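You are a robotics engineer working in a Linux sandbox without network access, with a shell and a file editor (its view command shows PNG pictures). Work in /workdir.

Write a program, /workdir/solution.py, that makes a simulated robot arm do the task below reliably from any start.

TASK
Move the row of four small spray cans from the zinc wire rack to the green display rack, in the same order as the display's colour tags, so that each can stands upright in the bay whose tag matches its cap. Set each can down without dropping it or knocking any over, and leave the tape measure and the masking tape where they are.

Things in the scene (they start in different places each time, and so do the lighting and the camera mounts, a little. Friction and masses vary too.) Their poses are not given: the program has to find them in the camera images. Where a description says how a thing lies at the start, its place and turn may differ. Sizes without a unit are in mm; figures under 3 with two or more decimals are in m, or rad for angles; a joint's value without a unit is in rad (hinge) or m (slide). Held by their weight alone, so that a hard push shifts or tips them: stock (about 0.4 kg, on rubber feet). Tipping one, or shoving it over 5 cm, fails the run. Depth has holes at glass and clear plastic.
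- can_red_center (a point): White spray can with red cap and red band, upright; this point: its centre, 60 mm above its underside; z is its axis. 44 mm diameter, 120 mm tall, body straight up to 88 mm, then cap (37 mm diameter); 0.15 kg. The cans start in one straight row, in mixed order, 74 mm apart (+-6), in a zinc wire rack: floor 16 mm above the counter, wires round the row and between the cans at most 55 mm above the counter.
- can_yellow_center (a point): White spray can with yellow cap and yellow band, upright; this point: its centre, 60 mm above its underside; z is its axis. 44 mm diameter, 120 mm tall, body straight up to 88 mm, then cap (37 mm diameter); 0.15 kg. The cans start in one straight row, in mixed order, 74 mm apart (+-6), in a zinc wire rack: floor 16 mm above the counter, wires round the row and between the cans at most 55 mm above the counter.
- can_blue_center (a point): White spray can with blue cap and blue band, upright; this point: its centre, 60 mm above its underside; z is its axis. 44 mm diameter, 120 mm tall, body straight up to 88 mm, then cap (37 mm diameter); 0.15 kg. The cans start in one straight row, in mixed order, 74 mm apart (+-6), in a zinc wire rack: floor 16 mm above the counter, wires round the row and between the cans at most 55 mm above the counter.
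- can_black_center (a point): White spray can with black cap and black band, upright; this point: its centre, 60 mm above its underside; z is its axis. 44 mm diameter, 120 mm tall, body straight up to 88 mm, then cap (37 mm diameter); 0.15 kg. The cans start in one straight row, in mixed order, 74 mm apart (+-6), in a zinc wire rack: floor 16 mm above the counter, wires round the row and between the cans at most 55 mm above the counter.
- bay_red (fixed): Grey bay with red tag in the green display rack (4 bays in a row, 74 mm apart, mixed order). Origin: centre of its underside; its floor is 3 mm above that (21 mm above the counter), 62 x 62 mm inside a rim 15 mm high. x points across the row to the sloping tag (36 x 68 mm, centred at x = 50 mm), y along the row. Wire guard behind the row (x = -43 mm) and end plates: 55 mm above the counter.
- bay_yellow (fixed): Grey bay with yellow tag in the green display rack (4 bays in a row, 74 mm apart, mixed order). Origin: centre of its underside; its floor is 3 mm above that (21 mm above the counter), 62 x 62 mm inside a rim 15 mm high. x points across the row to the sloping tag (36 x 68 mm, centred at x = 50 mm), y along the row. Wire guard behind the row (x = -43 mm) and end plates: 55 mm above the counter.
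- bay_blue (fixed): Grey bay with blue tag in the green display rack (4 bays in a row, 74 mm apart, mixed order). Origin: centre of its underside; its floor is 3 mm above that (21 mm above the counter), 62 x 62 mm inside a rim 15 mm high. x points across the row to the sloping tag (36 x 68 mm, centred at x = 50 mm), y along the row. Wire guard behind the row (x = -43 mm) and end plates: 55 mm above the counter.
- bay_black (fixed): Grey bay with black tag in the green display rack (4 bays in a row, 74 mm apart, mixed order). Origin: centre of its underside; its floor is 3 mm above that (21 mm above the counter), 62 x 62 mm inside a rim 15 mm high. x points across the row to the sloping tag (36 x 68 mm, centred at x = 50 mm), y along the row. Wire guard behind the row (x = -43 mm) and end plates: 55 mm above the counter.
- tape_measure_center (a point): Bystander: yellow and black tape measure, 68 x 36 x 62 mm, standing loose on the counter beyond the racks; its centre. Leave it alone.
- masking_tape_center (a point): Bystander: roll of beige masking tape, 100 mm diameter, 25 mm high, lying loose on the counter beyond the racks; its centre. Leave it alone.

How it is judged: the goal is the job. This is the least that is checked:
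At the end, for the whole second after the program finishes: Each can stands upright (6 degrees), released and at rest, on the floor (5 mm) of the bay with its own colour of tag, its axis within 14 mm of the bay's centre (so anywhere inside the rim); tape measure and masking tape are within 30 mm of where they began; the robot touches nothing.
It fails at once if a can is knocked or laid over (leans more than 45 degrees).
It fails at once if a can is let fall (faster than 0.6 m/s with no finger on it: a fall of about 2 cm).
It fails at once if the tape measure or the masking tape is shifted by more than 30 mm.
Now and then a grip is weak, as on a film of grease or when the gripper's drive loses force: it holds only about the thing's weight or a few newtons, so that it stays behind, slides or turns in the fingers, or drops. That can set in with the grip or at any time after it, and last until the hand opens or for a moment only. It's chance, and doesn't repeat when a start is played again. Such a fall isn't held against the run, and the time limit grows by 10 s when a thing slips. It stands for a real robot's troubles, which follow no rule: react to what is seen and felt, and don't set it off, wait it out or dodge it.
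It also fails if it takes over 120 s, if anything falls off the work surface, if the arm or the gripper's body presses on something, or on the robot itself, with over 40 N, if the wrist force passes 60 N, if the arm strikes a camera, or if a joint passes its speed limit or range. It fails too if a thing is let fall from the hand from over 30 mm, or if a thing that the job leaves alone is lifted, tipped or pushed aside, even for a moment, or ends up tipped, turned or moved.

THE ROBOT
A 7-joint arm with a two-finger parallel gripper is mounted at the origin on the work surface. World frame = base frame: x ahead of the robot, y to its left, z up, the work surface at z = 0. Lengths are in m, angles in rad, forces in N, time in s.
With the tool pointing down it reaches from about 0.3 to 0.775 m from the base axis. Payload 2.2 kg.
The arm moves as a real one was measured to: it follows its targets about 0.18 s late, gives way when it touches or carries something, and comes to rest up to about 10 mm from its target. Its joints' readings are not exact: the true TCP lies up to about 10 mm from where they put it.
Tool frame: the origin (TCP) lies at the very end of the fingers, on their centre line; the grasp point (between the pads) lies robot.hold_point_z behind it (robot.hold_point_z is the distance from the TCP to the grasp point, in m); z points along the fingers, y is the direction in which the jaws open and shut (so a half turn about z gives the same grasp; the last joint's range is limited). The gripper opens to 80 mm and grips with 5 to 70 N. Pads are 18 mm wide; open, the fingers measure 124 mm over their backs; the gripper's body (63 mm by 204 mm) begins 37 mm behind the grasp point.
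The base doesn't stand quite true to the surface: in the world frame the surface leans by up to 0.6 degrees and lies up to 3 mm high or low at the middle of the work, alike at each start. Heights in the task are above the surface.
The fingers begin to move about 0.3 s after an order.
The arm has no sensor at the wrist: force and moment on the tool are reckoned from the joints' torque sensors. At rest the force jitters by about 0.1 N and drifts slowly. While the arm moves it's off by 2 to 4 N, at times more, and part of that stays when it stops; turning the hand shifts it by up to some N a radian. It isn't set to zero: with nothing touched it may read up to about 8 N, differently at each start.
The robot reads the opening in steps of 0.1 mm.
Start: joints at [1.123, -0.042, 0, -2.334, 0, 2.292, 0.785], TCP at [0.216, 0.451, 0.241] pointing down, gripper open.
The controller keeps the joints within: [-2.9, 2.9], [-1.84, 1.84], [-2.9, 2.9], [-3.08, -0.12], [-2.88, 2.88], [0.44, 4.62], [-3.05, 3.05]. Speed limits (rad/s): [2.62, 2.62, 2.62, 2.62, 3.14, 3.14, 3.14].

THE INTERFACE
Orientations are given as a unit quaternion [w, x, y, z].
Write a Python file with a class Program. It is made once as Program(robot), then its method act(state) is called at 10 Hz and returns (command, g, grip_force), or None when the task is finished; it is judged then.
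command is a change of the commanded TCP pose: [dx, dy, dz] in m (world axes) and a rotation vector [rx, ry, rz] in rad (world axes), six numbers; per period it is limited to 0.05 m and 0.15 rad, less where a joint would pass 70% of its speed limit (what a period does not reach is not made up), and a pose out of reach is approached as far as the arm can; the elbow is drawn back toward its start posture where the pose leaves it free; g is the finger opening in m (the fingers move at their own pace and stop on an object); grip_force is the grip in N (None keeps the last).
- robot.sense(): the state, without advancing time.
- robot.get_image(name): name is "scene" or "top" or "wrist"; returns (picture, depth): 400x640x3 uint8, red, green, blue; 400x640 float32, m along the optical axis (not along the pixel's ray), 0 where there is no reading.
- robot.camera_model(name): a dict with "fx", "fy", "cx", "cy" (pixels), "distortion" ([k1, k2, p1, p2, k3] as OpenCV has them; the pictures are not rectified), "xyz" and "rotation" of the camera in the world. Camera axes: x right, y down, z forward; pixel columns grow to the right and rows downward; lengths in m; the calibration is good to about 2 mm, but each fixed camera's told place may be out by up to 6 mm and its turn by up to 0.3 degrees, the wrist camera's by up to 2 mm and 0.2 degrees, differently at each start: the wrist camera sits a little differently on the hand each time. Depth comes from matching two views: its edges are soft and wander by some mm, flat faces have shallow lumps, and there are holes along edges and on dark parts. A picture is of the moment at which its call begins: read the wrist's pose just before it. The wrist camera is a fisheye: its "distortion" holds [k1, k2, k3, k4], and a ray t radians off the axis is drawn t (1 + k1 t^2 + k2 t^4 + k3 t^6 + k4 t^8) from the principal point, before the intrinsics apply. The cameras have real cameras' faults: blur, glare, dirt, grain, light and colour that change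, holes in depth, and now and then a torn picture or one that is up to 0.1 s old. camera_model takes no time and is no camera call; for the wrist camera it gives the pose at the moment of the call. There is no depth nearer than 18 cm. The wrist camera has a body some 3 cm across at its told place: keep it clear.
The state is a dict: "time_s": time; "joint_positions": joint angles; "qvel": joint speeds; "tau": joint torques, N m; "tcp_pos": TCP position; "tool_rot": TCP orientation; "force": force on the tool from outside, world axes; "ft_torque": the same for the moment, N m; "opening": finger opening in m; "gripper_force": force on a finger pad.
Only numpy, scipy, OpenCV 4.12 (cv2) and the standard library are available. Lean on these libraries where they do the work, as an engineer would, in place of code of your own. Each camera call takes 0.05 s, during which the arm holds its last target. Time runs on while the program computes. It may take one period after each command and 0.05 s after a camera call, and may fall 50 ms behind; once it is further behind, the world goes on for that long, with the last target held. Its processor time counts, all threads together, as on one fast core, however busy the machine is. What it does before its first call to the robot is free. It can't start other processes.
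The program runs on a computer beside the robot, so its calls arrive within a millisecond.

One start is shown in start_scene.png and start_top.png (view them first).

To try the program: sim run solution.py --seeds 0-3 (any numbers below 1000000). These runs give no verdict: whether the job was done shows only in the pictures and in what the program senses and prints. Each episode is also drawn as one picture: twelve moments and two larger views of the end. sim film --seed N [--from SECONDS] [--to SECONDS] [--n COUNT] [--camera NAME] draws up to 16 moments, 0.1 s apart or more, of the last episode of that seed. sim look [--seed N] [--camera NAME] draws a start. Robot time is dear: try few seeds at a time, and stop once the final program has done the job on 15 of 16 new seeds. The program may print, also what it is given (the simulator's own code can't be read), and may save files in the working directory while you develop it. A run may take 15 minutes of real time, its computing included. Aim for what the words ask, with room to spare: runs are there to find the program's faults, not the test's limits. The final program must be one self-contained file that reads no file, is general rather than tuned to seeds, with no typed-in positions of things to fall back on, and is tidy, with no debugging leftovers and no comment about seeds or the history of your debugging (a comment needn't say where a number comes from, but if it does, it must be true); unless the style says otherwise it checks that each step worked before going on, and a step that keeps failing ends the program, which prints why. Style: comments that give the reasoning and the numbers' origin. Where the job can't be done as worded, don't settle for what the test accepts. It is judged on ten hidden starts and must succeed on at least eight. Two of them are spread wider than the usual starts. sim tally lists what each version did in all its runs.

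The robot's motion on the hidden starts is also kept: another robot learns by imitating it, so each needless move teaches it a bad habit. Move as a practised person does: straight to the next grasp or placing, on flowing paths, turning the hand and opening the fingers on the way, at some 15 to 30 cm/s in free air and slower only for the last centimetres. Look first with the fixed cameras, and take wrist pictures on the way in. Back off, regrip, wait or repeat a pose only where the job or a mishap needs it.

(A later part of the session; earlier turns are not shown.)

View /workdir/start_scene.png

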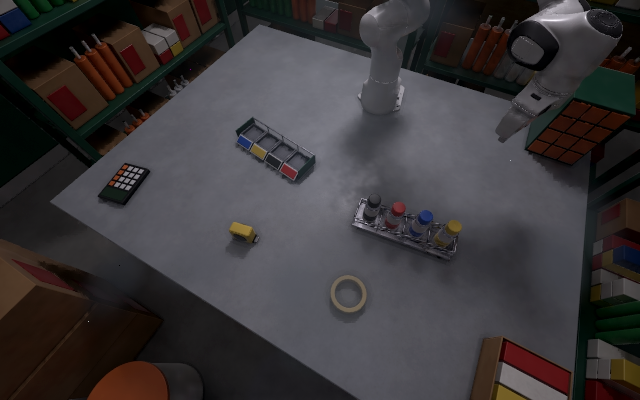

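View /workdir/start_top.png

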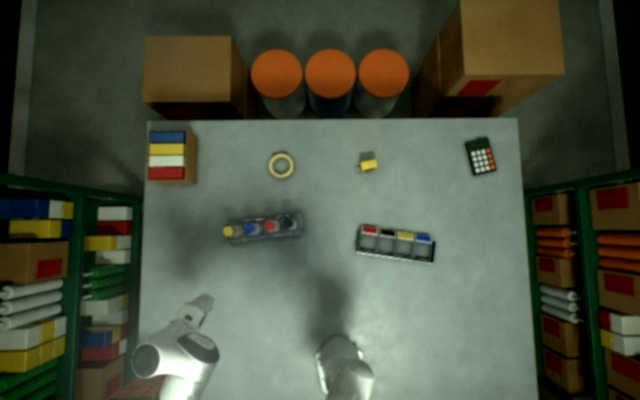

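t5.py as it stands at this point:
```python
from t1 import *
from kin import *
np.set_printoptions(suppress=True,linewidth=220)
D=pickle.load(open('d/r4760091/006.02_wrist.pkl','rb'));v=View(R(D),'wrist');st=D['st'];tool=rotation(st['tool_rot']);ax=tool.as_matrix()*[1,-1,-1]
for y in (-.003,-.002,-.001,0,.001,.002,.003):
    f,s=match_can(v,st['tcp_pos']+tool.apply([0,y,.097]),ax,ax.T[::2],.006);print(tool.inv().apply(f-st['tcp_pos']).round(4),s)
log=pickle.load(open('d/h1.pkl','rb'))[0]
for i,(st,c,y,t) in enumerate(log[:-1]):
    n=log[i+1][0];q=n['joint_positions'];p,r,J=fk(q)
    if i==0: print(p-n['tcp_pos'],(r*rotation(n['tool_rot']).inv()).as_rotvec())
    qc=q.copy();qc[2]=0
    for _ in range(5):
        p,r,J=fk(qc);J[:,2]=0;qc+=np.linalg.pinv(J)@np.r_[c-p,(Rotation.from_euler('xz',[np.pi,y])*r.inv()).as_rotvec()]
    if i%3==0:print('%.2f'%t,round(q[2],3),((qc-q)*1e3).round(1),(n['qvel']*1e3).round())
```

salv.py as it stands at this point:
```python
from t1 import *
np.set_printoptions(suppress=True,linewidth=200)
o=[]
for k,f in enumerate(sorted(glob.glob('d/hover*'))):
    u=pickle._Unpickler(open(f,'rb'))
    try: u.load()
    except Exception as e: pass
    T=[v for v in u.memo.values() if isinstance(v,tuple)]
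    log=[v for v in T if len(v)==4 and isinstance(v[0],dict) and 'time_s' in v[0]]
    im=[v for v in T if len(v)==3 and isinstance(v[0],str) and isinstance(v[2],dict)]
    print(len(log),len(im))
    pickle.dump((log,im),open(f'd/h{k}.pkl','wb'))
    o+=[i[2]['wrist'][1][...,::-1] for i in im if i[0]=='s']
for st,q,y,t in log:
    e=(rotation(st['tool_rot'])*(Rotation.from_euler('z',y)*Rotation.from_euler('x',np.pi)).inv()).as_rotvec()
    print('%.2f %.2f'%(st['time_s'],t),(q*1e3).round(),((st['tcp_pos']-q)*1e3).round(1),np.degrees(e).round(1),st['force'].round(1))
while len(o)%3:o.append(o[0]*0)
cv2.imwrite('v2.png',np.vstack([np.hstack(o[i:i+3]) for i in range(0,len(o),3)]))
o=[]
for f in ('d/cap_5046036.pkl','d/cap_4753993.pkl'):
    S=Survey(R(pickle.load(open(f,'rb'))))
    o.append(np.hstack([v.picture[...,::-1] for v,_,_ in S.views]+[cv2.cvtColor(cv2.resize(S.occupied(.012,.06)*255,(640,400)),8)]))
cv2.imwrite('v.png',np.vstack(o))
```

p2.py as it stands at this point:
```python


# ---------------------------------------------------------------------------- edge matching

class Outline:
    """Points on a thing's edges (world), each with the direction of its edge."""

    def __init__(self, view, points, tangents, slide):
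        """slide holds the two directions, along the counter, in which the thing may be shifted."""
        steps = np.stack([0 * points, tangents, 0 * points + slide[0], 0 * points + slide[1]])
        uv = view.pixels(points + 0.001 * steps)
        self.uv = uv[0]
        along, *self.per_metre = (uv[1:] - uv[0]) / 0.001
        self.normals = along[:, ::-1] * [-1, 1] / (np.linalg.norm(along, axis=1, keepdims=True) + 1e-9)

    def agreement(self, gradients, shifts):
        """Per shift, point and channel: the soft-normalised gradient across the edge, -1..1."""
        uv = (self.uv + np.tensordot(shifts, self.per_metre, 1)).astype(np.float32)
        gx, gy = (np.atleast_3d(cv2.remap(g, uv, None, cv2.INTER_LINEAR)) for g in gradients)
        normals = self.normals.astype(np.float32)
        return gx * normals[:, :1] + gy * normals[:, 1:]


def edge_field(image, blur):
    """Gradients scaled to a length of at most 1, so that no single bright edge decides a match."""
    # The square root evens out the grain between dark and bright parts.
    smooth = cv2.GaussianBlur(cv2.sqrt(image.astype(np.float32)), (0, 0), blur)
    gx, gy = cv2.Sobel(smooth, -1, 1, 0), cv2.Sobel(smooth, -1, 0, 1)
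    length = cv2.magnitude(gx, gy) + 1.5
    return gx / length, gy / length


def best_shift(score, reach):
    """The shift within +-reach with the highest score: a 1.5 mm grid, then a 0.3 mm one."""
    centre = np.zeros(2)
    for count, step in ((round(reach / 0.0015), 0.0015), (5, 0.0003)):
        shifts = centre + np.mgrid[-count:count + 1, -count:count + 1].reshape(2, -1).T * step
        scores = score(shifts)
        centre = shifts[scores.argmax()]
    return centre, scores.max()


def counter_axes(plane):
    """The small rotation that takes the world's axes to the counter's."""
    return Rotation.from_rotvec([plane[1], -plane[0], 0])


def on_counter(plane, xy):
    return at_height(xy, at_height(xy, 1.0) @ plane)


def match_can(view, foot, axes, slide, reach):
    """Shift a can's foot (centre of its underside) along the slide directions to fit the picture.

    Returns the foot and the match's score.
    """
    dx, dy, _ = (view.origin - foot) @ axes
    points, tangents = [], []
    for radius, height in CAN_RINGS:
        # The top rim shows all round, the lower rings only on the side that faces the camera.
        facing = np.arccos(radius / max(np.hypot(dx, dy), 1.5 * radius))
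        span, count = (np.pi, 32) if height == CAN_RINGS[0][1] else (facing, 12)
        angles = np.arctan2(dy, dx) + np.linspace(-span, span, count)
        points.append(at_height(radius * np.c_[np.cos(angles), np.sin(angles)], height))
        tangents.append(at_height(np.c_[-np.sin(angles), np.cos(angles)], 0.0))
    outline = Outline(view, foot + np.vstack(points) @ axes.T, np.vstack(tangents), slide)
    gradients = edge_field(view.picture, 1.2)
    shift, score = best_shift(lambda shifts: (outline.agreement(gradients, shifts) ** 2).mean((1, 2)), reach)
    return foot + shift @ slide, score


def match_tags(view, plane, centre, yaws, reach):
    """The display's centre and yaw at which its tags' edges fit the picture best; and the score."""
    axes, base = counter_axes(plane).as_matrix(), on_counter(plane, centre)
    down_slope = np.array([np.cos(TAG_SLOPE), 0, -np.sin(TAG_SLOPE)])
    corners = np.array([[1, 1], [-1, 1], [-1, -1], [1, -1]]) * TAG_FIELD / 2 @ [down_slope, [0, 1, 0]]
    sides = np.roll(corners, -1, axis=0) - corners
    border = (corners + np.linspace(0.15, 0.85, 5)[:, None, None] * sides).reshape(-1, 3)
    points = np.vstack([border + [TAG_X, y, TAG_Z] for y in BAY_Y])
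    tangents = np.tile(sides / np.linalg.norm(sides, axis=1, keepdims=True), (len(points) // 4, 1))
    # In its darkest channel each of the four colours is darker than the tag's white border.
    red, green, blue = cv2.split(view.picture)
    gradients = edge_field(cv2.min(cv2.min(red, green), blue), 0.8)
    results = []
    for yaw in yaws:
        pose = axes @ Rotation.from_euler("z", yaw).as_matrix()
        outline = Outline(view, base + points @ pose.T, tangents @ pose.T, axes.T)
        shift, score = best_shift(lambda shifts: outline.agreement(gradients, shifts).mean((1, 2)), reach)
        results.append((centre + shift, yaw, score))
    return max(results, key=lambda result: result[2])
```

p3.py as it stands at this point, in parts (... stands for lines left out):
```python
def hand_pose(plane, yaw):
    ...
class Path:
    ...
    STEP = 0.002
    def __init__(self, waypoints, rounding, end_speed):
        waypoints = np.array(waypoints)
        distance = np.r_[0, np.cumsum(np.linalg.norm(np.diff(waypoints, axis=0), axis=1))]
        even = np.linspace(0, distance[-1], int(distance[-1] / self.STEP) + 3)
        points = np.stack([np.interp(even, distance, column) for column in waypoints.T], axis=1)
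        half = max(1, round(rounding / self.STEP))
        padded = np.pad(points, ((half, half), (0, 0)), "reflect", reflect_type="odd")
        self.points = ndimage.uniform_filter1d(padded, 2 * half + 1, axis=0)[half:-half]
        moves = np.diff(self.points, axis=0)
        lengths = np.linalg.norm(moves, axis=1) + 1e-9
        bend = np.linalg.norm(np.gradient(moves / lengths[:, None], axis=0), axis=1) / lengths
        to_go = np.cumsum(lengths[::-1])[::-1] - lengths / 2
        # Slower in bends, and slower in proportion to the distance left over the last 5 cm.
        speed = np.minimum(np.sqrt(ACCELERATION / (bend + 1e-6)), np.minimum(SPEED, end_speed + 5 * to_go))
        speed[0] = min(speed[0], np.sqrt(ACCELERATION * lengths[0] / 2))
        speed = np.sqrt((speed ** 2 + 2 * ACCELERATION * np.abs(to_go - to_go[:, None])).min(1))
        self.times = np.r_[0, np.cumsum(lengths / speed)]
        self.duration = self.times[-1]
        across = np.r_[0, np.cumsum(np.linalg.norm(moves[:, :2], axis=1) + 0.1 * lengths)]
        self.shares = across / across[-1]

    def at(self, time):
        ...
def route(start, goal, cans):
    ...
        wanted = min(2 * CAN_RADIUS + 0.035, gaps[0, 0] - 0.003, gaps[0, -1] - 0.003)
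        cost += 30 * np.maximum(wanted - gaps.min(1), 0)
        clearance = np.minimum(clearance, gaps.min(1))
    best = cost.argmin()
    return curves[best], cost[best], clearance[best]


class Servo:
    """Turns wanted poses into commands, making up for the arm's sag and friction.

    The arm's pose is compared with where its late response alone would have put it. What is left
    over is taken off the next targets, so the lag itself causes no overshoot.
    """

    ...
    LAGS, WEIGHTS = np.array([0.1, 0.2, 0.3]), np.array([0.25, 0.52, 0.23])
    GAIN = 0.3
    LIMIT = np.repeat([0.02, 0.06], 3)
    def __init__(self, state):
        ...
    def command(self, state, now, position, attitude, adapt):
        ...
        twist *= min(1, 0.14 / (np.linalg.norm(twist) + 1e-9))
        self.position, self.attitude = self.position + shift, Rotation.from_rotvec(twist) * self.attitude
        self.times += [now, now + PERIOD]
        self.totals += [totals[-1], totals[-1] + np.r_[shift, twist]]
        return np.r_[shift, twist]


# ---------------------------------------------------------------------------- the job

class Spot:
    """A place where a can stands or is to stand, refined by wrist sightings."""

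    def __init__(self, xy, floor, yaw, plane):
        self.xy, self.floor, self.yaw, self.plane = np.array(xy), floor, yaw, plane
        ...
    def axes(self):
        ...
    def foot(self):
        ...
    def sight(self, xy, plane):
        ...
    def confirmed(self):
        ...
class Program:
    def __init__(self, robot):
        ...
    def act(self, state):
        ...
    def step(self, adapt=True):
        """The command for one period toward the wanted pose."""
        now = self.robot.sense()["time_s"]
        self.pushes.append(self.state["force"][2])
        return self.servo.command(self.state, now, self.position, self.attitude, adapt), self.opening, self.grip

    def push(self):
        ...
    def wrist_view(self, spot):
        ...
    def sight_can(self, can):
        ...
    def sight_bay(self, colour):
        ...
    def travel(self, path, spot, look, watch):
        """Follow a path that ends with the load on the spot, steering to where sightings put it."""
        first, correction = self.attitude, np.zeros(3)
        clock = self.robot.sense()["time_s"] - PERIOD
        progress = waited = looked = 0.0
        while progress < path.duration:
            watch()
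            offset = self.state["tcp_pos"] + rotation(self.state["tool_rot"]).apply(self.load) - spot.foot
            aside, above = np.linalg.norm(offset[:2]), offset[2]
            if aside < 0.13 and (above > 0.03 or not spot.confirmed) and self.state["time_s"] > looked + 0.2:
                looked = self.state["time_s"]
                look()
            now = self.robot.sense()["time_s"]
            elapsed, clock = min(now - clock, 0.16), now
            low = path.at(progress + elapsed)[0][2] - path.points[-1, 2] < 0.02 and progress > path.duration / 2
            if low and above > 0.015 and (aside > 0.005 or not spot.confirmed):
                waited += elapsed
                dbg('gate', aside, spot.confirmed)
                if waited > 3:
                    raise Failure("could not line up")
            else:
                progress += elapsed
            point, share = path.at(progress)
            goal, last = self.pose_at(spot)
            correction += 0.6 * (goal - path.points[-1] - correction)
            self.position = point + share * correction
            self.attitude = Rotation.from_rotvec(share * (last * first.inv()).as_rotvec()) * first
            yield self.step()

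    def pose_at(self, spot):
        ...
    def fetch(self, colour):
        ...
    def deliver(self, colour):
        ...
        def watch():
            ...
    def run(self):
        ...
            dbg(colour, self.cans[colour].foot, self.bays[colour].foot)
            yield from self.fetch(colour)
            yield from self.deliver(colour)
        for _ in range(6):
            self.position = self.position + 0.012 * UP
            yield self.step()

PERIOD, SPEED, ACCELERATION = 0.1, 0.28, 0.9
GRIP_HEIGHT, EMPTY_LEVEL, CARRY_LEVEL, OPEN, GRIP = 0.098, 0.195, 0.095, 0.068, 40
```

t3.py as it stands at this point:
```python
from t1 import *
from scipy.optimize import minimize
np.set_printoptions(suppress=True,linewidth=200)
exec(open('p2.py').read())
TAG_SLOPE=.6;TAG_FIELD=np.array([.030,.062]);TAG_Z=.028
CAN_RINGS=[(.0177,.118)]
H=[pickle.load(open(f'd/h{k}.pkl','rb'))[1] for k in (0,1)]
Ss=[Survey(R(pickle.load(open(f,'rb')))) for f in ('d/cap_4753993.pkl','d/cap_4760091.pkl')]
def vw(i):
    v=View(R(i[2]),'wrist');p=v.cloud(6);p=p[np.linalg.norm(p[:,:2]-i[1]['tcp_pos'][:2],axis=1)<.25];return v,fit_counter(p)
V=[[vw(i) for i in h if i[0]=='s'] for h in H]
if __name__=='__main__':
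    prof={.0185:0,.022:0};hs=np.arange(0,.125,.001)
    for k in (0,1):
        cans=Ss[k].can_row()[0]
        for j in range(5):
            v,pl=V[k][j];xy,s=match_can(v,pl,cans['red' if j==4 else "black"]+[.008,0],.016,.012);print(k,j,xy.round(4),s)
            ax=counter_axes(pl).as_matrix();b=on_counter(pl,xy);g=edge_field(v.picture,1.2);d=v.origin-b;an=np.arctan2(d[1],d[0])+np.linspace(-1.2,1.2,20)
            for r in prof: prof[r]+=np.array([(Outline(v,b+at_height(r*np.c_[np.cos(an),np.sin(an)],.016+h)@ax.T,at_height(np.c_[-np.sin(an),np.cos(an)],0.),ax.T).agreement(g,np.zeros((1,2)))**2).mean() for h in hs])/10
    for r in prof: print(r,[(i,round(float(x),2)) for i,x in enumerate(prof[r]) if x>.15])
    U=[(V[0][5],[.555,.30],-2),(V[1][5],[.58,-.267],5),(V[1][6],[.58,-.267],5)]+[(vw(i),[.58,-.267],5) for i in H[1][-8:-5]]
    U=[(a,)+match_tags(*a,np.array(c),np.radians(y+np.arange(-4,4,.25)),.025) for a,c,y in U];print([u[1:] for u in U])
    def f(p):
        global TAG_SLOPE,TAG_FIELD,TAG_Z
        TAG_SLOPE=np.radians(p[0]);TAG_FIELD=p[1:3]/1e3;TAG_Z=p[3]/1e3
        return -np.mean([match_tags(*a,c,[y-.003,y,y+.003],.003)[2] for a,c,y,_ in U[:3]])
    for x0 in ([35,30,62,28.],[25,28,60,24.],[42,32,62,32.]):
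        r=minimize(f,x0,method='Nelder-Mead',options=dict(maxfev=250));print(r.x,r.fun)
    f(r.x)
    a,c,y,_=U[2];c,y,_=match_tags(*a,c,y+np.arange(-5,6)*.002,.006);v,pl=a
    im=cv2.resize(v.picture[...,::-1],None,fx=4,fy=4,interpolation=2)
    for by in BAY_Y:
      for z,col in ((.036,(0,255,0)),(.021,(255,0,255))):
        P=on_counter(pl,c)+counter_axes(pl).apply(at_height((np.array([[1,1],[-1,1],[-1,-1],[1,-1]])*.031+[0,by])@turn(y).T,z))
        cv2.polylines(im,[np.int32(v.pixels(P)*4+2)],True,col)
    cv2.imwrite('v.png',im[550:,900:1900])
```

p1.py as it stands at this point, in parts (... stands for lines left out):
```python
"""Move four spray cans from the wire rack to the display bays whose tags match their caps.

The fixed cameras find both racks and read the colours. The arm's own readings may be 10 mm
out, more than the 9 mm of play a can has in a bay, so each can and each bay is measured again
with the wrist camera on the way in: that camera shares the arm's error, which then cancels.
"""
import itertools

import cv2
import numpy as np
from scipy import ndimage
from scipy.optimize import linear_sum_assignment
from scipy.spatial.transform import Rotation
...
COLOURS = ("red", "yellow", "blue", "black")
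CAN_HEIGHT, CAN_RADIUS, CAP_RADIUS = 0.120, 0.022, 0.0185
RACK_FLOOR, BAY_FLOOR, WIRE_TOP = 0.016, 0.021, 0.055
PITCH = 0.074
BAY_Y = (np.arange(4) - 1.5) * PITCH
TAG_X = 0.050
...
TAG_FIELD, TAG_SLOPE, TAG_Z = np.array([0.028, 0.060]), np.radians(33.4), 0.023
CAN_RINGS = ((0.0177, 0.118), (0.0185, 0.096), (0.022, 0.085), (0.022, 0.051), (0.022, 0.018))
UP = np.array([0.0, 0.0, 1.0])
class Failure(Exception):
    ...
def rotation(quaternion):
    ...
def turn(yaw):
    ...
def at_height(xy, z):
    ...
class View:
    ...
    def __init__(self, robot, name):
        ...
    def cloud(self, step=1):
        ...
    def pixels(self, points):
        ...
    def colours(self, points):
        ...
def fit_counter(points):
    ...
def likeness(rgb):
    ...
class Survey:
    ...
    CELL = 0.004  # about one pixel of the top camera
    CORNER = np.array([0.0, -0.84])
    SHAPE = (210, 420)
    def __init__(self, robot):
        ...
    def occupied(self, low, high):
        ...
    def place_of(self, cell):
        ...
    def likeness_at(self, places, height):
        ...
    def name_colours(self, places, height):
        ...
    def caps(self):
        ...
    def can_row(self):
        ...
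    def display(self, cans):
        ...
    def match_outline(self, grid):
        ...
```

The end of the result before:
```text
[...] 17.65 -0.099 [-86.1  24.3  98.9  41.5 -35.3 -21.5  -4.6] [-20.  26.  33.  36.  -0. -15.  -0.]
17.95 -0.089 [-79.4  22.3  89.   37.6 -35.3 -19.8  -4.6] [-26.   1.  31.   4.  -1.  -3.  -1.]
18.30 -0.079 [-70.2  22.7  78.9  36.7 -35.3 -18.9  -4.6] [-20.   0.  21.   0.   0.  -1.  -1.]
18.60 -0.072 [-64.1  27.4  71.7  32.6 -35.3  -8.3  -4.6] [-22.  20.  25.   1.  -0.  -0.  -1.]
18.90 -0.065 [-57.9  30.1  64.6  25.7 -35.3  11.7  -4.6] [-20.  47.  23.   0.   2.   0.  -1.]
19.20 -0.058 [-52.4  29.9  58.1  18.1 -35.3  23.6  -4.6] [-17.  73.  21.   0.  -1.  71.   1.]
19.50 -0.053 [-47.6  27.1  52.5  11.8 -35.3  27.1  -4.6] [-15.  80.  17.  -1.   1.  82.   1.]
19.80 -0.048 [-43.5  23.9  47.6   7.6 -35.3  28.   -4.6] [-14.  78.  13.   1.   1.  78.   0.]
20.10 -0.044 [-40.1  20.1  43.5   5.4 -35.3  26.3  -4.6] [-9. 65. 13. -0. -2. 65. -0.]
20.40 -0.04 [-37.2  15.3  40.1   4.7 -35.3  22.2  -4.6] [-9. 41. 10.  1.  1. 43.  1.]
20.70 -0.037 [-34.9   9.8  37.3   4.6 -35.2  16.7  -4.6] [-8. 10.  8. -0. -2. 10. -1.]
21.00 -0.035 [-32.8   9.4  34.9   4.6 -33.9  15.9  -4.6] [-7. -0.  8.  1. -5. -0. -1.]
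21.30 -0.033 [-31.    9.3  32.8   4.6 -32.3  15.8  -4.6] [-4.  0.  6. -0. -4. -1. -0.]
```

```bash
cd /workdir; sed -i 's/np.vstack(tangents), slide)/np.vstack(tangents) @ axes.T, slide)/' p2.py; cat p1.py p2.py > per.py; python3 t5.py | head -7
cat > arm.py <<'E'
import numpy as np, pickle
from scipy.spatial.transform import Rotation
DH=[(0,.333,0),(0,0,-1),(0,.316,1),(.0825,0,1),(-.0825,.384,-1),(0,0,1),(.088,0,1)]
MS=[4.97,.65,3.23,3.59,1.23,1.67,1.7];CM=np.array([[0,0,-.05],[0,-.03,0],[.028,.039,-.067],[-.053,.104,.027],[-.012,.041,-.038],[.06,-.014,-.01],[0,0,.12]]);IN=[.01,.02,.03,.03,.02,.005,.006]
Q0=np.array([1.123,-0.042,0,-2.334,0,2.292,0.785]);RZ=Rotation.from_euler('z',-np.pi/4).as_matrix()
def fk(q,mass=False):
    R=np.eye(3);p=np.zeros(3);Z=[];O=[];C=[]
    for (a,d,al),t,cm in zip(DH,q,CM):
        c,s,ca=np.cos(t),np.sin(t),1-abs(al)
        p=p+a*R[:,0];R=R@np.array([[c,-s,0],[s*ca,c*ca,-al],[s*al,c*al,ca]]);p=p+d*R[:,2];Z.append(R[:,2]);O.append(p);C.append(p+R@cm)
    p=p+.2192*R[:,2];Z=np.array(Z);O=np.array(O);J=np.vstack([np.cross(Z,p-O).T,Z.T])
    if not mass: return p,R@RZ,J
    T=np.tril(np.ones((7,7)))[...,None];V=np.cross(Z[None],np.array(C)[:,None]-O[None])*T;W=Z[None]*T
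    return J,np.einsum('l,lia,lja->ij',MS,V,V)+np.einsum('l,lia,lja->ij',IN,W,W)
P0=np.r_[[40,30,50,25,35,25,10],[4,6,5,5,3,2,1],400,15,37,2,[.8,1,.8,1,.5,.4,.3],.15,.03,.03]
class Arm:
    def __init__(s,P,q=Q0):
        s.P=P;s.q=q.copy();s.v=np.zeros(7);s.qc=q.copy();s.t=0;s.T=[-1,0];s.Q=[q.copy()]*2;s.p,s.R,_=fk(q);s.fr=np.zeros(7)
    def send(s,d):
        s.p=s.p+d[:3];s.R=Rotation.from_rotvec(d[3:]).as_matrix()@s.R;q=s.qc.copy()
        for i in range(2):
            p,R,J=fk(q);Ji=J.T@np.linalg.inv(J@J.T);E=s.R@R.T
            q=q+Ji@np.r_[s.p-p,(E[2,1]-E[1,2])/2,(E[0,2]-E[2,0])/2,(E[1,0]-E[0,1])/2]+(i==0)*s.P[27]*(np.eye(7)-Ji@J)@(Q0-q)
        s.T=s.T[-4:]+[s.t+1e-9,s.t+.1];s.Q=s.Q[-4:]+[s.qc,q];s.qc=q;s.run(.1)
    def run(s,T):
        P=s.P;h=.01;n=round(T/h)
        if not n: return
        J,M=fk(s.q,True);M=M+np.eye(7)*P[25]
        K=np.diag(P[:7])+J.T*np.repeat(P[14:16],3)@J;D=np.diag(P[7:14])+J.T*np.repeat(P[16:18],3)@J
        A=np.linalg.inv(M+h*D+h*h*K/2);f=P[18:25];dg=1/(np.abs(A).sum(1)*h)
        tt=s.t+h*(np.arange(n)+.5)-P[26];QC=np.array([np.interp(tt,s.T,c) for c in np.array(s.Q).T]).T
        for qc in QC:
            v0=A@(M@s.v+h*K@(qc-s.q))
            for _ in range(6): s.fr=np.minimum(f,np.maximum(-f,s.fr+1.5*dg*(v0-h*A@s.fr)))
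            v=v0-h*A@s.fr;s.q=s.q+h*(v+s.v)/2;s.v=v
        s.t+=n*h
    def state(s):
        p,R,_=fk(s.q);return dict(time_s=s.t,tcp_pos=p,tool_rot=np.roll(Rotation.from_matrix(R).as_quat(),1),joint_positions=s.q.copy(),qvel=s.v.copy())
def res(x):
    P=P0*np.exp(x);o=[]
    for log in L:
        a=Arm(P);pp=log[0][0]['tcp_pos'];M=Rotation.from_quat(np.roll(log[0][0]['tool_rot'],-1)).as_matrix();yy=np.arctan2(M[1,0],M[0,0])
        for st,q,y,t in log:
            e=st['joint_positions']-a.q;o.append(np.r_[fk(a.q)[2]@e*np.repeat([1e3,200],3),e[2]*30])
            a.run(t-a.t);a.send(np.r_[q-pp,0,0,y-yy]);pp,yy=q,y
    return np.r_[np.ravel(o),x*3]
if __name__=='__main__':
    from scipy.optimize import least_squares
    from multiprocessing import Pool
    np.set_printoptions(suppress=True,linewidth=200)
    L=[pickle.load(open(f'd/h{k}.pkl','rb'))[0] for k in (0,1)]
    pool=Pool(4)
    def jac(x):
        r=np.array(pool.map(res,[x]+list(x+.02*np.eye(28))));return (r[1:]-r[0]).T/.02
    print(res(np.zeros(28))[:-28].reshape(-1,7).std(0))
    r=least_squares(res,np.zeros(28),jac,max_nfev=14);print(r.fun[:-28].reshape(-1,7).std(0),r.fun[:-28].reshape(-1,7).mean(0));P=P0*np.exp(r.x);print(P.round(3));np.save('P.npy',P)
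E
time OPENBLAS_NUM_THREADS=1 python3 arm.py
```

```text
[ 0.0024 -0.003   0.0943] 0.20395051
[ 0.0006 -0.002   0.0961] 0.25677022
[ 0.0012 -0.001   0.0958] 0.29309615
[ 0.0009 -0.      0.0958] 0.3575035
[0.0012 0.001  0.0955] 0.41922104
[0.0012 0.002  0.0958] 0.42301235
[0.0012 0.003  0.0961] 0.31632268
[3.3886459  3.41859163 7.577891   2.8728378  3.57037798 2.0165229  4.79569393]
[1.34627233 1.77578516 4.49098067 2.14424071 1.86004229 0.89292808 4.61370483] [ 0.3545312   0.08689538 -2.7375648   0.01669309  0.88346032 -0.80197431  6.27002767]
[ 83.121  40.052  15.095   2.174  43.452  61.565  11.942  21.647   7.301   4.344   2.795   7.709   7.64    2.495 348.522  21.817  30.406   2.777   0.532   0.765   0.11    0.892   0.881   1.343
   0.768   0.034   0.041   1.622]

real	0m40.682s
user	2m7.276s
sys	0m0.247s
```

```bash
cd /workdir; sed -i 's/@(Q0-q)/@(np.eye(7)[2]*-q[2])/; s/,.15,.03,.03\]/,.15,.06,.3]/; s/\[.8,1,.8,1,.5,.4,.3\]/[.5,.7,.5,.7,.5,.4,.3]/; s/max_nfev=14/max_nfev=25/' arm.py; cat >> arm.py <<'E'
    print(r.fun[:-28].reshape(-1,7)[::9].round(1))
E
time OPENBLAS_NUM_THREADS=1 python3 arm.py
```

```text
[2.54687145 2.41525401 1.50889015 1.75825039 1.4420968  1.49496382 3.21275973]
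[0.63347673 0.94694542 0.46819407 0.38532698 0.39677025 0.68913983 0.33854212] [ 0.88768017  0.15973891 -0.03317173 -0.35683644  0.17879422 -0.53213477 -0.07948685]
[157.223  40.46  248.508  27.903  38.581  49.399   8.871  26.32    7.948  32.478   7.891   4.109   7.433   1.422 306.335  13.759  26.151   3.001   0.703   1.124   0.771   1.306   1.211   0.828
   0.572   0.088   0.039   0.077]
[[ 0.1  0.3  0.5  0.2 -0.1 -0.1  0. ]
 [ 0.6  1.2 -0.6 -0.1  0.  -0.6 -0. ]
 [ 0.6  0.9 -0.9 -0.5  0.2 -0.4  0. ]
 [ 0.9  1.1 -1.  -0.6  0.6 -0.4  0.4]
 [ 0.6  0.5  0.  -0.4  0.1 -0.4  1. ]
 [ 1.   0.7 -0.1 -0.3  0.2 -0.4  0.9]
 [ 0.7 -1.   0.2 -0.2  0.5 -0.6  0.1]
 [ 1.  -0.2 -0.  -0.3  0.3 -0.3 -0.1]
 [ 0.8 -1.   0.  -0.7  0.  -0.5 -0.1]
 [-0.6  0.5  0.2  0.1  0.9 -0.3 -0.1]
 [-0.3  0.9 -0.3  0.   0.2 -0.2  0.1]
 [ 1.1  0.8  0.3 -0.4  0.9  0.9  0.1]
 [ 1.9  2.2  0.2  0.1  0.3 -0.1  0.3]
 [ 1.6  1.3  0.2 -0.4  0.5 -0.1 -0. ]
 [ 1.5  0.   0.7 -0.7  0.4 -1.1  0.3]
 [ 1.6  1.   0.4 -0.9  0.5 -0.9  0.2]
 [ 2.   1.1  0.3 -1.1 -0.3 -0.8  0.2]
 [ 1.1  0.5 -0.3 -1.2  0.1 -1.1  0.2]
 [ 0.3  0.4 -0.1 -0.5  0.2 -1.4  0.4]
 [ 0.5 -0.3  0.2 -0.6 -0.3 -1.6  0.1]
 [ 1.3 -1.3  0.2 -0.9 -0.8 -1.9 -0.1]
 [ 1.  -0.4  1.8  0.1 -0.9 -2.4 -0.1]
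 [ 1.6 -0.4  0.6  0.4  0.1 -3.9 -0.4]
 [ 1.5 -1.2 -0.   0.2 -0.1 -1.1 -0.6]
 [ 1.  -0.4 -0.  -0.1  0.1 -0.6 -0.5]
 [ 0.6 -0.7 -0.4 -0.4  0.3 -0.7 -0.6]
 [ 0.4 -1.2 -0.1 -0.6  0.1 -0.8 -0.6]
 [ 0.3 -1.3 -0.3 -0.7  0.2 -0.7 -0.5]
 [ 0.2  0.3  0.5  0.2 -0.1 -0.1 -0. ]
 [ 0.6  0.2 -1.  -0.4  0.2  0.5 -0.1]
 [ 2.1 -0.6 -0.3 -0.3 -0.  -0.1 -0.2]
 [ 2.  -0.6 -0.3 -0.6 -0.3 -0.4 -0.5]
 [ 2.3 -1.2 -0.1 -0.6 -0.5 -0.6 -0.4]
 [ 1.3 -1.7 -0.2 -0.6 -0.4 -0.5 -0.3]
 [ 0.8 -1.6 -0.5 -0.6 -0.1 -0.4 -0.3]
 [ 1.6 -0.1  0.1 -0.5  0.1 -0.3 -0.3]
 [ 1.4  0.5 -0.1  0.1 -0.  -0.8  0.1]
 [ 0.8  0.3 -1.  -0.5 -0.1 -0.4  0. ]
 [ 0.7  0.8 -1.1 -0.4  0.3 -0.1 -0.4]
 [ 1.7  1.8 -0.1 -0.5  0.2  0.8  0. ]
 [ 1.3  0.4 -0.4  0.2  0.9  0.5 -0.2]
 [ 1.  -0.1 -0.  -0.2  0.3 -0.4 -0.6]
 [-0.5  0.1 -0.1 -0.1  0.9 -0.4 -0.5]
 [-0.3 -0.1  0.4 -0.4  0.1 -0.4 -0.4]
 [ 0.3  1.1 -0.1  0.7  0.3 -0.7  0. ]
 [ 0.3  0.8  0.5  0.1  0.7 -0.6  0.1]
 [ 0.4  1.4  0.5 -0.3  0.4 -0.3  0. ]
 [ 0.5  1.6  0.4 -0.3  0.5 -0.2  0. ]
 [ 0.5  1.7  0.5 -0.4  0.6 -0.2  0. ]
 [ 0.3  1.8  0.2 -0.6  1.1  0.2 -0. ]]

real	1m26.475s
user	4m36.597s
sys	0m0.467s
```

```bash
cd /workdir; python3 - <<'E'
s=open('p3.py').read()
a=s.index("class Servo:");b=s.index("# ---------------------------------------------------------------------------- the job")
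open('oldservo.py','w').write(s[a:b])
s=s[:a]+'''def jacobian(state):
    """TCP velocity and turn rate per joint speed."""
    # The Franka arm's modified DH table (a, d, alpha); it reproduces this robot's TCP readings.
    links = ((0, 0.333, 0), (0, 0, -90), (0, 0.316, 90), (0.0825, 0, 90),
             (-0.0825, 0.384, -90), (0, 0, 90), (0.088, 0, 90))
    frame, origin, columns = np.eye(3), np.zeros(3), []
    for (a, d, alpha), angle in zip(links, state["joint_positions"]):
        origin = origin + a * frame[:, 0]
        frame = frame @ Rotation.from_euler("XZ", [np.radians(alpha), angle]).as_matrix()
        origin = origin + d * frame[:, 2]
        columns.append(np.r_[np.cross(frame[:, 2], state["tcp_pos"] - origin), frame[:, 2]])
    return np.transpose(columns)


def difference(pose, other):
    """Shift and rotation vector from the other (position, attitude) to this one."""
    return np.r_[pose[0] - other[0], (pose[1] * other[1].inv()).as_rotvec()]


def moved(pose, change):
    return pose[0] + change[:3], Rotation.from_rotvec(change[3:]) * pose[1]


class Servo:
    """Turns wanted poses into commands, so that the arm follows them closely, DELAY later.

    The arm hangs on its target as on a spring, held back by damping and dry friction that differ
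    from joint to joint. The target is set ahead by the stretch that these need; otherwise the
    hand would arrive up to 10 mm aside and have to wait above every can and bay.
    """

    # Fitted to recorded free moves, which they reproduce to about 1 mm.
    JOINT_STIFFNESS, TOOL_STIFFNESS = np.diag([157, 40, 249, 28, 39, 49, 8.9]), np.repeat([306, 13.8], 3)
    JOINT_DAMPING, TOOL_DAMPING = np.diag([26, 7.9, 32, 7.9, 4.1, 7.4, 1.4]), np.repeat([26, 3.0], 3)
    FRICTION = np.array([0.70, 1.12, 0.77, 1.31, 1.21, 0.83, 0.57])
    # Tuned on that model. Feedback gains are in 1/s; CREEP (rad/s) softens the friction's reversal.
    DELAY, TRAIL, GAIN, INTEGRAL_GAIN, CREEP = 0.22, 0.07, 1.5, 1.0, 0.02

    def __init__(self, state):
        self.target = self.wanted = (np.array(state["tcp_pos"]), rotation(state["tool_rot"]))
        self.times, self.travelled = deque([state["time_s"] - PERIOD], 8), deque([np.zeros(6)], 8)
        self.trim = np.zeros(6)

    def command(self, state, now, wanted, free):
        """free is False while the hand may touch something: giving way is then no error."""
        due = [np.interp(state["time_s"] - self.DELAY, self.times, part) for part in np.transpose(self.travelled)]
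        error = difference(self.wanted, (state["tcp_pos"], rotation(state["tool_rot"]))) + due - self.travelled[-1]
        if free:
            limit = np.repeat([0.012, 0.04], 3)
            self.error = np.clip(error, -limit, limit)
            self.trim = np.clip(self.trim + self.INTEGRAL_GAIN * PERIOD * self.error, -limit, limit)
        change = difference(wanted, self.wanted)
        velocity = change / min(now - self.times[-1], LONGEST_STEP)
        jac = jacobian(state)
        rates = np.linalg.pinv(jac) @ (velocity + self.GAIN * self.error)
        drag = (self.JOINT_DAMPING + jac.T * self.TOOL_DAMPING @ jac) @ rates
        drag += self.FRICTION * np.tanh(rates / self.CREEP)
        stretch = jac @ np.linalg.solve(self.JOINT_STIFFNESS + jac.T * self.TOOL_STIFFNESS @ jac, drag)
        command = difference(moved(wanted, stretch + self.trim - self.TRAIL * velocity), self.target)
        # Within the controller's limits per period, so that its target stays known here.
        command /= max(1, np.linalg.norm(command[:3]) / 0.049, np.linalg.norm(command[3:]) / 0.14)
        self.target, self.wanted = moved(self.target, command), wanted
        self.times.append(now)
        self.travelled.append(self.travelled[-1] + change)
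        return command


'''+s[b:]+"LONGEST_STEP=0.16\n"
open('p3.py','w').write(s)
E
sed -i 's/^import itertools/import itertools\nfrom collections import deque/' p1.py
cat > tune.py <<'E'
exec(open('p1.py').read()+open('p2.py').read()+open('p3.py').read())
from arm import Arm
P=np.load('P.npy');np.set_printoptions(suppress=True,linewidth=200)
def trial(a):
    x,seed=a[:2]
    Servo.DELAY,Servo.TRAIL,Servo.GAIN,Servo.INTEGRAL_GAIN,Servo.CREEP=x
    g=np.random.default_rng(seed);A=Arm(P*np.exp(g.normal(0,.15,28)));S=Servo(A.state());pos,att=S.wanted;E=[];J=[];W=[]
    for k in range(4):
        goal=np.r_[g.uniform(.4,.63),g.uniform(.05,.4)*(-1)**(k+seed),.12];last=hand_pose(np.zeros(3),g.uniform(1.3,1.85));first=att;p0=pos
        xy=route(pos[:2],goal[:2],[goal[:2]+[0,-.074*np.sign(goal[1])]] if k%2 else [])[0]
        path=Path([pos,*at_height(xy,.2),goal],.05,.02);t0=A.t-.1;looked=0;C=[]
        while A.t-t0<path.duration+.8:
            st=A.state();o=st['tcp_pos']+rotation(st['tool_rot']).apply([0,0,.1])+[0,0,.1]-goal
            if np.hypot(*o[:2])<.13 and o[2]>.03 and A.t>looked+.2: looked=A.t;A.run(.05)
            if o[2]<.03 and np.hypot(*o[:2])<.05:E.append(np.hypot(*o[:2])+max(0,-o[2]))
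            elif o[2]<.04:W.append(np.hypot(*(o+goal-p0)[:2]))
            pos,sh=path.at(A.t-t0);att=Rotation.from_rotvec(sh*(last*first.inv()).as_rotvec())*first
            c=S.command(st,A.t,(pos,att),True);A.send(c);C.append(c[:3])
            if len(a)>2 and k==1:print(round(A.t,2),(o*1e3).round(1),(c*1e3).round(1),(S.error*1e3).round(1))
        J.append(np.abs(np.diff(C,2,axis=0)).mean())
    return np.sqrt(np.mean(np.square(E)))*1e3,max(E)*1e3,max(W)*1e3,np.mean(J)*1e3
if __name__=='__main__':
    from multiprocessing import Pool
    from scipy.optimize import minimize
    pool=Pool(4)
    ev=lambda x:np.mean(pool.map(trial,[(x,s) for s in range(12)]),0)
    x0=np.array([.22,.07,1.5,1,.02]);print(ev(x0))
    r=minimize(lambda z:ev(x0*np.exp(z))@[1,.3,.2,.4],np.zeros(5),method='Nelder-Mead',options=dict(maxfev=110,initial_simplex=np.vstack([np.zeros(5),np.diag([.15,.4,.6,-.6,.7])])))
    x=x0*np.exp(r.x);print(x,ev(x));trial((x,1,1))
E
time OPENBLAS_NUM_THREADS=1 python3 tune.py
```

```text
[  6.91811438  13.92616701 350.40787393   4.45075877]
[0.2409551  0.082933   2.3139246  0.94233874 0.00546454] [  5.45981357  11.6946357  246.82395604   5.12539217]
4.85 [  10.1 -658.1   -0.1] [-2.4  4.9 12.  20.9  0.1  1.1] [ 0.2  0.7  0.1 -2.3 -0.1  2. ]
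4.95 [   9.6 -658.7   -0.4] [-1.2  2.  16.2  5.4 -1.1  2.3] [ 0.2  0.8  0.4  2.3 -4.9  7.6]
5.05 [  10.  -657.7    1.8] [-0.8  1.9 25.4  4.2 -0.1  1.2] [-0.4 -0.3  0.7  3.3 -7.   9.5]
5.15 [   9.7 -655.9   10.5] [-1.   8.6 21.2 -2.7 -4.1  1.9] [ -0.4  -1.9   1.4   0.6 -10.    8.6]
5.25 [   9.4 -653.8   27.8] [-2.6 14.1 10.7 -6.2 -6.4  3.3] [ -0.1  -3.4   2.1  -2.7 -11.4   7. ]
5.35 [  10.7 -650.8   51.3] [ -4.3  21.9   2.3 -17.5 -15.8   4.7] [-0.4 -2.8 -0.1 -1.3 -5.3  6.6]
5.45 [  12.  -644.4   73.3] [-7.2 33.3 -3.8  0.6 -4.   8.2] [-0.7 -0.3 -5.9  5.3  7.4  7.7]
5.55 [  11.  -630.4   87.1] [-7.4 28.  -2.8  3.   1.6  7.2] [ -0.6   1.6 -10.5  11.5  16.5   9. ]
5.65 [   7.5 -606.2   91.2] [-6.9 26.5 -1.5  0.3  0.8  7.1] [ -0.8   1.4 -11.5  10.7  17.8   9.8]
5.75 [   1.8 -576.8   88.8] [-7.  25.8 -0.  -1.3 -1.1  6.7] [-1.4 -0.5 -8.8  6.7 13.2  9.2]
5.85 [  -5.6 -547.1   84.3] [-6.8 25.5  0.9 -1.7 -2.   6.3] [-1.4 -2.6 -4.3  2.9  6.5  8. ]
5.95 [ -13.3 -518.5   81. ] [-6.6 25.7  0.8 -1.7 -1.7  6.2] [-1.1 -3.9 -1.   0.4  1.5  6.6]
6.05 [ -20.8 -490.9   80. ] [-6.4 25.9  0.2 -1.9 -0.6  6.2] [-0.7 -4.2  0.  -1.3 -0.1  5.6]
6.15 [ -27.6 -463.7   80.7] [-6.1 26.  -0.5 -2.1  0.5  6.2] [-0.6 -4.1 -0.7 -2.4  1.1  4.8]
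6.25 [ -34.2 -436.4   82. ] [-5.8 26.  -0.9 -2.2  1.2  6.2] [-0.6 -4.1 -2.  -3.2  3.2  4.1]
6.35 [ -40.9 -409.2   82.8] [-5.  26.9 -0.9  6.7 -1.6  2. ] [-0.4 -4.1 -2.8 -3.1  4.4  3.1]
6.45 [ -47.8 -382.8   82.8] [-4.4 28.6 -0.4 22.7 -2.4 -4.9] [ 0.1 -3.7 -2.8  0.9  3.7  0.6]
6.55 [ -54.5 -357.1   82.1] [-5.8 27.   1.2  4.6 15.7  5.2] [ 0.7 -2.7 -2.1  7.7  2.5 -2.2]
6.65 [ -60.5 -329.3   81.3] [-3.7 26.6 -0.3 -1.7  2.8  7.3] [ 1.  -2.8 -1.3  4.6  3.3  0.5]
6.75 [ -65.9 -301.2   80.6] [-3.  26.7 -0.3 -2.7  3.3  6.8] [ 1.2 -2.9 -0.6 -0.9  4.6  2.4]
6.85 [ -70.7 -273.8   80. ] [-2.1 27.  -0.3 -1.6  3.6  6. ] [ 1.3 -2.5 -0.  -2.8  5.5  2.4]
6.95 [ -75.1 -246.8   79.5] [ 4.9 28.   2.7  0.3  5.3  5.8] [ 1.4 -1.9  0.5 -2.1  5.8  1.9]
7.05 [ -78.9 -220.3   79.1] [ 6.6 30.  -4.8  2.4 22.   6.1] [ 1.6 -0.8  0.9 -0.3  5.5  1.5]
7.15 [ -82.9 -195.1   78.8] [ 3.3 29.9 -1.2  2.3 -1.2  5.7] [2.9 1.6 1.3 2.6 5.9 1.8]
7.25 [ -84.5 -170.1   78.9] [ 5.9 30.1 -1.8  3.9 -4.3  5.2] [2.9 4.3 1.1 4.8 5.9 2. ]
7.35 [ -83.7 -143.5   78.8] [ 8.1 29.2 -0.7  3.2  4.9  4.5] [1.6 5.5 1.2 6.4 3.6 1.3]
7.45 [ -80.7 -115.6   78.6] [ 15.3  24.2  -0.9 -25.9  -3.2  19.5] [0.1 5.4 1.4 7.2 1.6 0.4]
7.6 [-75.8 -86.2  78.5] [32.2 26.3 -1.6  3.4  4.1  5.7] [-0.6  4.1  1.5  2.3 -1.9  2. ]
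7.7 [-62.  -48.7  77.7] [15.1  7.2 -8.1  4.5 -9.   2. ] [ 0.4  5.5  2.3  0.9 -3.2 -0.2]
7.85 [-45.1 -28.5  77.1] [ 12.5   2.  -23.8   2.9 -10.8   1.6] [ 1.9  4.8  2.5 -0.4  1.  -2. ]
7.95 [-19.9  -6.8  70.4] [ -8.8  -9.8 -25.5  -3.6 -16.4  -0.8] [ 1.2  1.8  1.7 -5.2 -1.8  0.8]
8.1 [-5.8 -1.3 58.8] [ -6.1  -0.3 -14.6  -4.   -1.5   4.2] [-1.9 -0.  -0.8 -6.   0.7  2.5]
8.2 [ 1.6 -4.  28.3] [-0.5  1.7 -2.7  0.3  2.4  4. ] [-1.6  4.2  1.8 -2.3  0.1  6.9]
8.3 [ 0.9 -4.5 11.3] [ 1.5  1.8 -0.2  1.4 -0.8  1.4] [-1.4  4.5  6.5  0.4 -4.9  6.6]
8.4 [-1.4 -3.4  0.4] [ 0.6  0.4  0.6  0.6 -2.5  0.7] [  0.3   3.3   8.4   1.5 -10.4   5.3]
8.5 [-2.6 -1.8 -3.8] [-3.2 -3.3 10.5 -7.2  5.9  7.4] [  1.4   1.7   7.6   1.  -11.5   3.6]
8.6 [-2.5 -0.8 -4. ] [ 0.9 -0.8 -0.8  0.9 -4.5 -1.1] [ 1.6  0.7  4.8  1.  -9.3  1.5]
8.7 [-1.7 -0.  -2.2] [ 0.8 -0.3 -1.4  7.5 -2.9  2.2] [ 1.2 -0.   2.2  0.8 -5.3 -0.1]
8.8 [0.2 0.2 0.6] [ 1.2  1.7 -6.1 12.3 17.3  7.5] [-0.1 -0.2 -0.6  0.3  0.9 -0.1]
8.9 [ 1.6 -0.2  2.1] [-0.   1.  -2.5  7.   8.6  5. ] [-1.1  0.1 -2.1  0.3  4.5  0.6]
9.0 [ 1.7 -0.4  2.1] [-0.3  0.3 -0.1  1.1  0.9 -3.1] [-1.2  0.4 -2.1  0.8  4.6 -0.1]
9.1 [ 1.1 -0.2  1.5] [ -0.6   0.6   0.2 -10.6  -8.1 -30. ] [-0.8  0.3 -1.5 -0.2  2.5 -2.9]

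real	1m30.248s
user	5m36.398s
sys	0m0.649s
```

```bash
cd /workdir; python3 - <<'E'
s=open('p3.py').read()
s=s.replace("0.1, 0.28, 0.9","0.1, 0.27, 0.6").replace("end_speed + 5 * to_go","end_speed + 3.5 * to_go").replace("over the last 5 cm","over the last 7 cm")
s=s.replace("self.trim = np.zeros(6)\n","self.trim = self.error = self.velocity = np.zeros(6)\n")
s=s.replace("""        stretch = jac""","""        drag += self.MASS * jac[:3].T @ (velocity - self.velocity)[:3] / PERIOD
        stretch = jac""").replace("self.target, self.wanted = moved(self.target, command), wanted","self.target, self.wanted, self.velocity = moved(self.target, command), wanted, velocity")
open('p3.py','w').write(s)
s=open('tune.py').read()
s=s.replace("Servo.CREEP=x","Servo.MASS=x;Servo.CREEP=.015").replace("o[2]<.03 and","o[2]<.02 and").replace("elif o[2]<.04:","elif o[2]<.04 and A.t-t0<1:").replace("[.22,.07,1.5,1,.02]","[.24,.08,2,1,4]")
open('tune.py','w').write(s)
E
time OPENBLAS_NUM_THREADS=1 python3 tune.py | sed -n '1,12p;30,$p'
```

```text
[2.53212518 5.59279506 4.36188517 4.31035666]
[0.25431718 0.1199085  4.07466701 0.02127189 2.84161389] [1.41426339 3.3389665  4.64474593 3.88222432]
5.3 [  11.7 -657.1    0.2] [-0.1  1.5  5.8 12.6  4.1 10.5] [-1.3 -0.3 -0.2 -2.8  1.4  5.6]
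5.4 [  11.3 -657.5    1.4] [ 0.3  0.8  9.3  1.9 -1.6 -8.6] [-1.1 -0.2 -1.4 -0.1 -1.3  4.9]
5.5 [  11.5 -657.4    3.1] [-0.2  0.6 14.8  2.8  0.1 -3.8] [-1.4 -0.4 -1.7  1.7 -2.1  0.6]
5.6 [  11.5 -656.9    7.6] [-1.3  3.7 19.5  3.   0.7 -0.5] [-1.5 -0.9 -0.7  1.2 -3.2  0.2]
5.7 [  11.  -655.8   16.9] [-2.7  8.6 11.3  0.9  4.6  2.5] [-1.2 -1.8  1.  -1.1 -5.1  1.4]
5.8 [  10.7 -653.9   32. ] [-1.9  9.6 10.8 -4.1 -2.4  2.7] [-0.8 -2.8  2.7 -3.5 -6.1  2.3]
5.9 [  11.  -650.2   49.3] [ -1.8  13.8   5.6 -15.7 -13.8   3.3] [-0.5 -3.2  3.2 -3.4 -4.3  2.8]
6.0 [  11.  -644.3   64.8] [-4.2 24.1  0.4  0.3 -3.1  5.6] [-0.2 -1.8  1.1  0.   0.3  3.5]
6.1 [  10.5 -635.3   76. ] [-7.4 28.   0.6  1.4 -4.   6.3] [-0.2  0.6 -1.4  6.4  6.7  4.7]
6.2 [   7.8 -617.9   81.6] [-5.6 24.1  1.2 -5.9 -5.8  5.8] [ 0.   0.8 -2.6  4.5  5.9  5.6]
8.0 [ -82.7 -151.3   80.6] [ 5.7 28.3 -0.7  3.2  2.9  4.1] [ 0.6  6.3 -0.6  7.5  4.   3.3]
8.1 [ -80.  -124.1   80.8] [10.2 25.3 -0.8 -2.4  3.3  6.1] [-1.1  6.1 -0.8  7.9  3.8  2.5]
8.25 [-76.1 -95.8  80.8] [ 22.   23.2  -1.1 -24.1  -4.3  18.1] [-1.6  4.9 -0.8  3.9  2.4  3.8]
8.35 [-67.8 -57.4  80.2] [16.6 11.  -3.5 -3.9 -1.2  5.1] [ 0.7  6.1 -0.2 -8.5 -5.4  9.1]
8.5 [-55.6 -39.6  79.7] [ 14.5   7.9 -13.5   3.1   1.    0.4] [ 2.3  6.3  0.3 -2.1 -0.8  3.6]
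8.6 [-34.1 -17.8  75.9] [  7.5   1.2 -11.4   5.4  -7.2   0.6] [3.4 5.2 2.4 2.2 2.3 2.3]
8.75 [-22.6  -8.9  69.5] [  2.5  -1.8 -22.2   2.6 -13.8   1.6] [ 3.4  2.4  1.8  3.7 -3.1  3. ]
8.85 [-8.2 -2.2 54.6] [ -8.6  -4.2  -8.4  -4.4 -18.5   5.2] [ 2.5  1.3  0.7  1.4 -9.8  6.8]
9.0 [-0.9 -1.3 41.2] [ -1.6  -0.  -11.1  -0.6   2.8   1.1] [-1.   1.2 -1.6 -0.5 -3.7  7.1]
9.1 [ 2.3 -1.5 22. ] [-1.1  0.1 -4.6  1.2  5.4  1.6] [-2.1  1.4 -1.3  1.4  1.7  6.1]
9.2 [ 2.2 -0.8 13.3] [ 0.3 -1.  -2.8  3.1  4.9 18.1] [-1.9  0.6  0.2  1.3  2.8  5.4]
9.3 [0.9 0.  6.8] [ 1.2 -0.6 -1.1  1.9  0.9  8.1] [-0.9 -0.1  0.8  0.4  0.4  4.6]
9.4 [0.1 0.4 2.7] [-2.2 -2.6  8.3  0.7  1.7  3.9] [-0.3 -0.4  1.  -0.4 -1.7  4.2]
9.5 [0.  0.2 0.7] [ 0.1  0.6 -2.8 -1.  -4.6 -3.6] [-0.3 -0.2  0.3 -0.1 -2.4  4. ]
9.6 [ 0.4 -0.4  0.6] [  0.2   1.9  -3.    1.2   0.3 -22.4] [-0.6  0.3 -0.6  0.8 -2.   0.9]
9.7 [ 0.7 -0.9  0.5] [-0.6  0.4  0.7  9.1  6.   0.4] [-0.8  0.7 -0.5  2.1 -1.2  0.4]
9.8 [ 1.3 -0.9  0.4] [-0.4 -0.5  0.8  6.2  7.1  7.5] [-1.2  0.6 -0.4  2.6  1.  -0. ]
9.9 [ 1.2 -0.4  0.4] [ 0.1 -0.7  0.3  1.2  2.4  2.8] [-1.   0.2 -0.4  2.9  2.  -1.2]
10.0 [0.8 0.1 0.4] [ 0.3 -0.6  0.1 -1.1 -1.3  3.1] [-0.7 -0.3 -0.4  2.2  1.2 -0.3]

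real	1m36.659s
user	6m2.261s
sys	0m0.527s
```

```bash
cd /workdir; python3 - <<'E'
s=open('p3.py').read()
s=s.replace("DELAY, TRAIL, GAIN, INTEGRAL_GAIN, CREEP = 0.22, 0.07, 1.5, 1.0, 0.02","DELAY, TRAIL, MASS, GAIN, INTEGRAL_GAIN, CREEP = 0.25, 0.115, 2.8, 3.5, 0.4, 0.015")
s=s.replace("self.position, self.attitude, adapt)","(self.position, self.attitude), True)")
s=s.replace("low = path.at(progress + elapsed)[0][2] - path.points[-1, 2] < 0.02 and","low = path.at(progress + elapsed)[0][2] - path.points[-1, 2] < 0.015 and").replace("aside > 0.005 or","aside > 0.005 + 0.4 * max(0, above - 0.03) or")
open('p3.py','w').write(s)
E
cat p1.py p2.py p3.py dbg.py > dev.py; sim run dev.py --seeds 1-4; sed -n 1,125p d/r4753993/log; grep -hE 'down|gate|load|clear' d/r4753993/log d/r4732163/log d/r5020655/log d/r4920486/log
```

```text
seed 1: stopped at 0.00 s: the program stopped with an error, or used up its computing time (0.0 s)
  peaks (forces smoothed over 0.04 s; joint_speed as a share of its limit): {'wrist_N': 0.0, 'joint_speed': 0.0}
  printed:
    Traceback (most recent call last):
      File "/workdir/dev.py", line 657, in act
        _T[0]=st['time_s'];c=super().act(st)
                             ~~~~~~~~~~~^^^^
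      File "/workdir/dev.py", line 498, in act
        return next(self.steps, None)
      File "/workdir/dev.py", line 620, in run
        self.position, self.attitude = self.servo.position, self.servo.attitude
                                       ^^^^^^^^^^^^^^^^^^^
    AttributeError: 'Servo' object has no attribute 'position'
    d/r4753993
seed 2: stopped at 0.00 s: the program stopped with an error, or used up its computing time (0.0 s)
  peaks (forces smoothed over 0.04 s; joint_speed as a share of its limit): {'wrist_N': 0.0, 'joint_speed': 0.0}
  printed:
    Traceback (most recent call last):
      File "/workdir/dev.py", line 657, in act
        _T[0]=st['time_s'];c=super().act(st)
                             ~~~~~~~~~~~^^^^
      File "/workdir/dev.py", line 498, in act
        return next(self.steps, None)
      File "/workdir/dev.py", line 620, in run
        self.position, self.attitude = self.servo.position, self.servo.attitude
                                       ^^^^^^^^^^^^^^^^^^^
    AttributeError: 'Servo' object has no attribute 'position'
    d/r4732163
seed 3: stopped at 0.00 s: the program stopped with an error, or used up its computing time (0.0 s)
  peaks (forces smoothed over 0.04 s; joint_speed as a share of its limit): {'wrist_N': 0.0, 'joint_speed': 0.0}
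  printed:
    Traceback (most recent call last):
      File "/workdir/dev.py", line 657, in act
        _T[0]=st['time_s'];c=super().act(st)
                             ~~~~~~~~~~~^^^^
      File "/workdir/dev.py", line 498, in act
        return next(self.steps, None)
      File "/workdir/dev.py", line 620, in run
        self.position, self.attitude = self.servo.position, self.servo.attitude
                                       ^^^^^^^^^^^^^^^^^^^
    AttributeError: 'Servo' object has no attribute 'position'
    d/r5020655
seed 4: stopped at 0.00 s: the program stopped with an error, or used up its computing time (0.0 s)
  peaks (forces smoothed over 0.04 s; joint_speed as a share of its limit): {'wrist_N': 0.0, 'joint_speed': 0.0}
  printed:
    Traceback (most recent call last):
      File "/workdir/dev.py", line 657, in act
        _T[0]=st['time_s'];c=super().act(st)
                             ~~~~~~~~~~~^^^^
      File "/workdir/dev.py", line 498, in act
        return next(self.steps, None)
      File "/workdir/dev.py", line 620, in run
        self.position, self.attitude = self.servo.position, self.servo.attitude
                                       ^^^^^^^^^^^^^^^^^^^
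    AttributeError: 'Servo' object has no attribute 'position'
    d/r4920486
4 run
```

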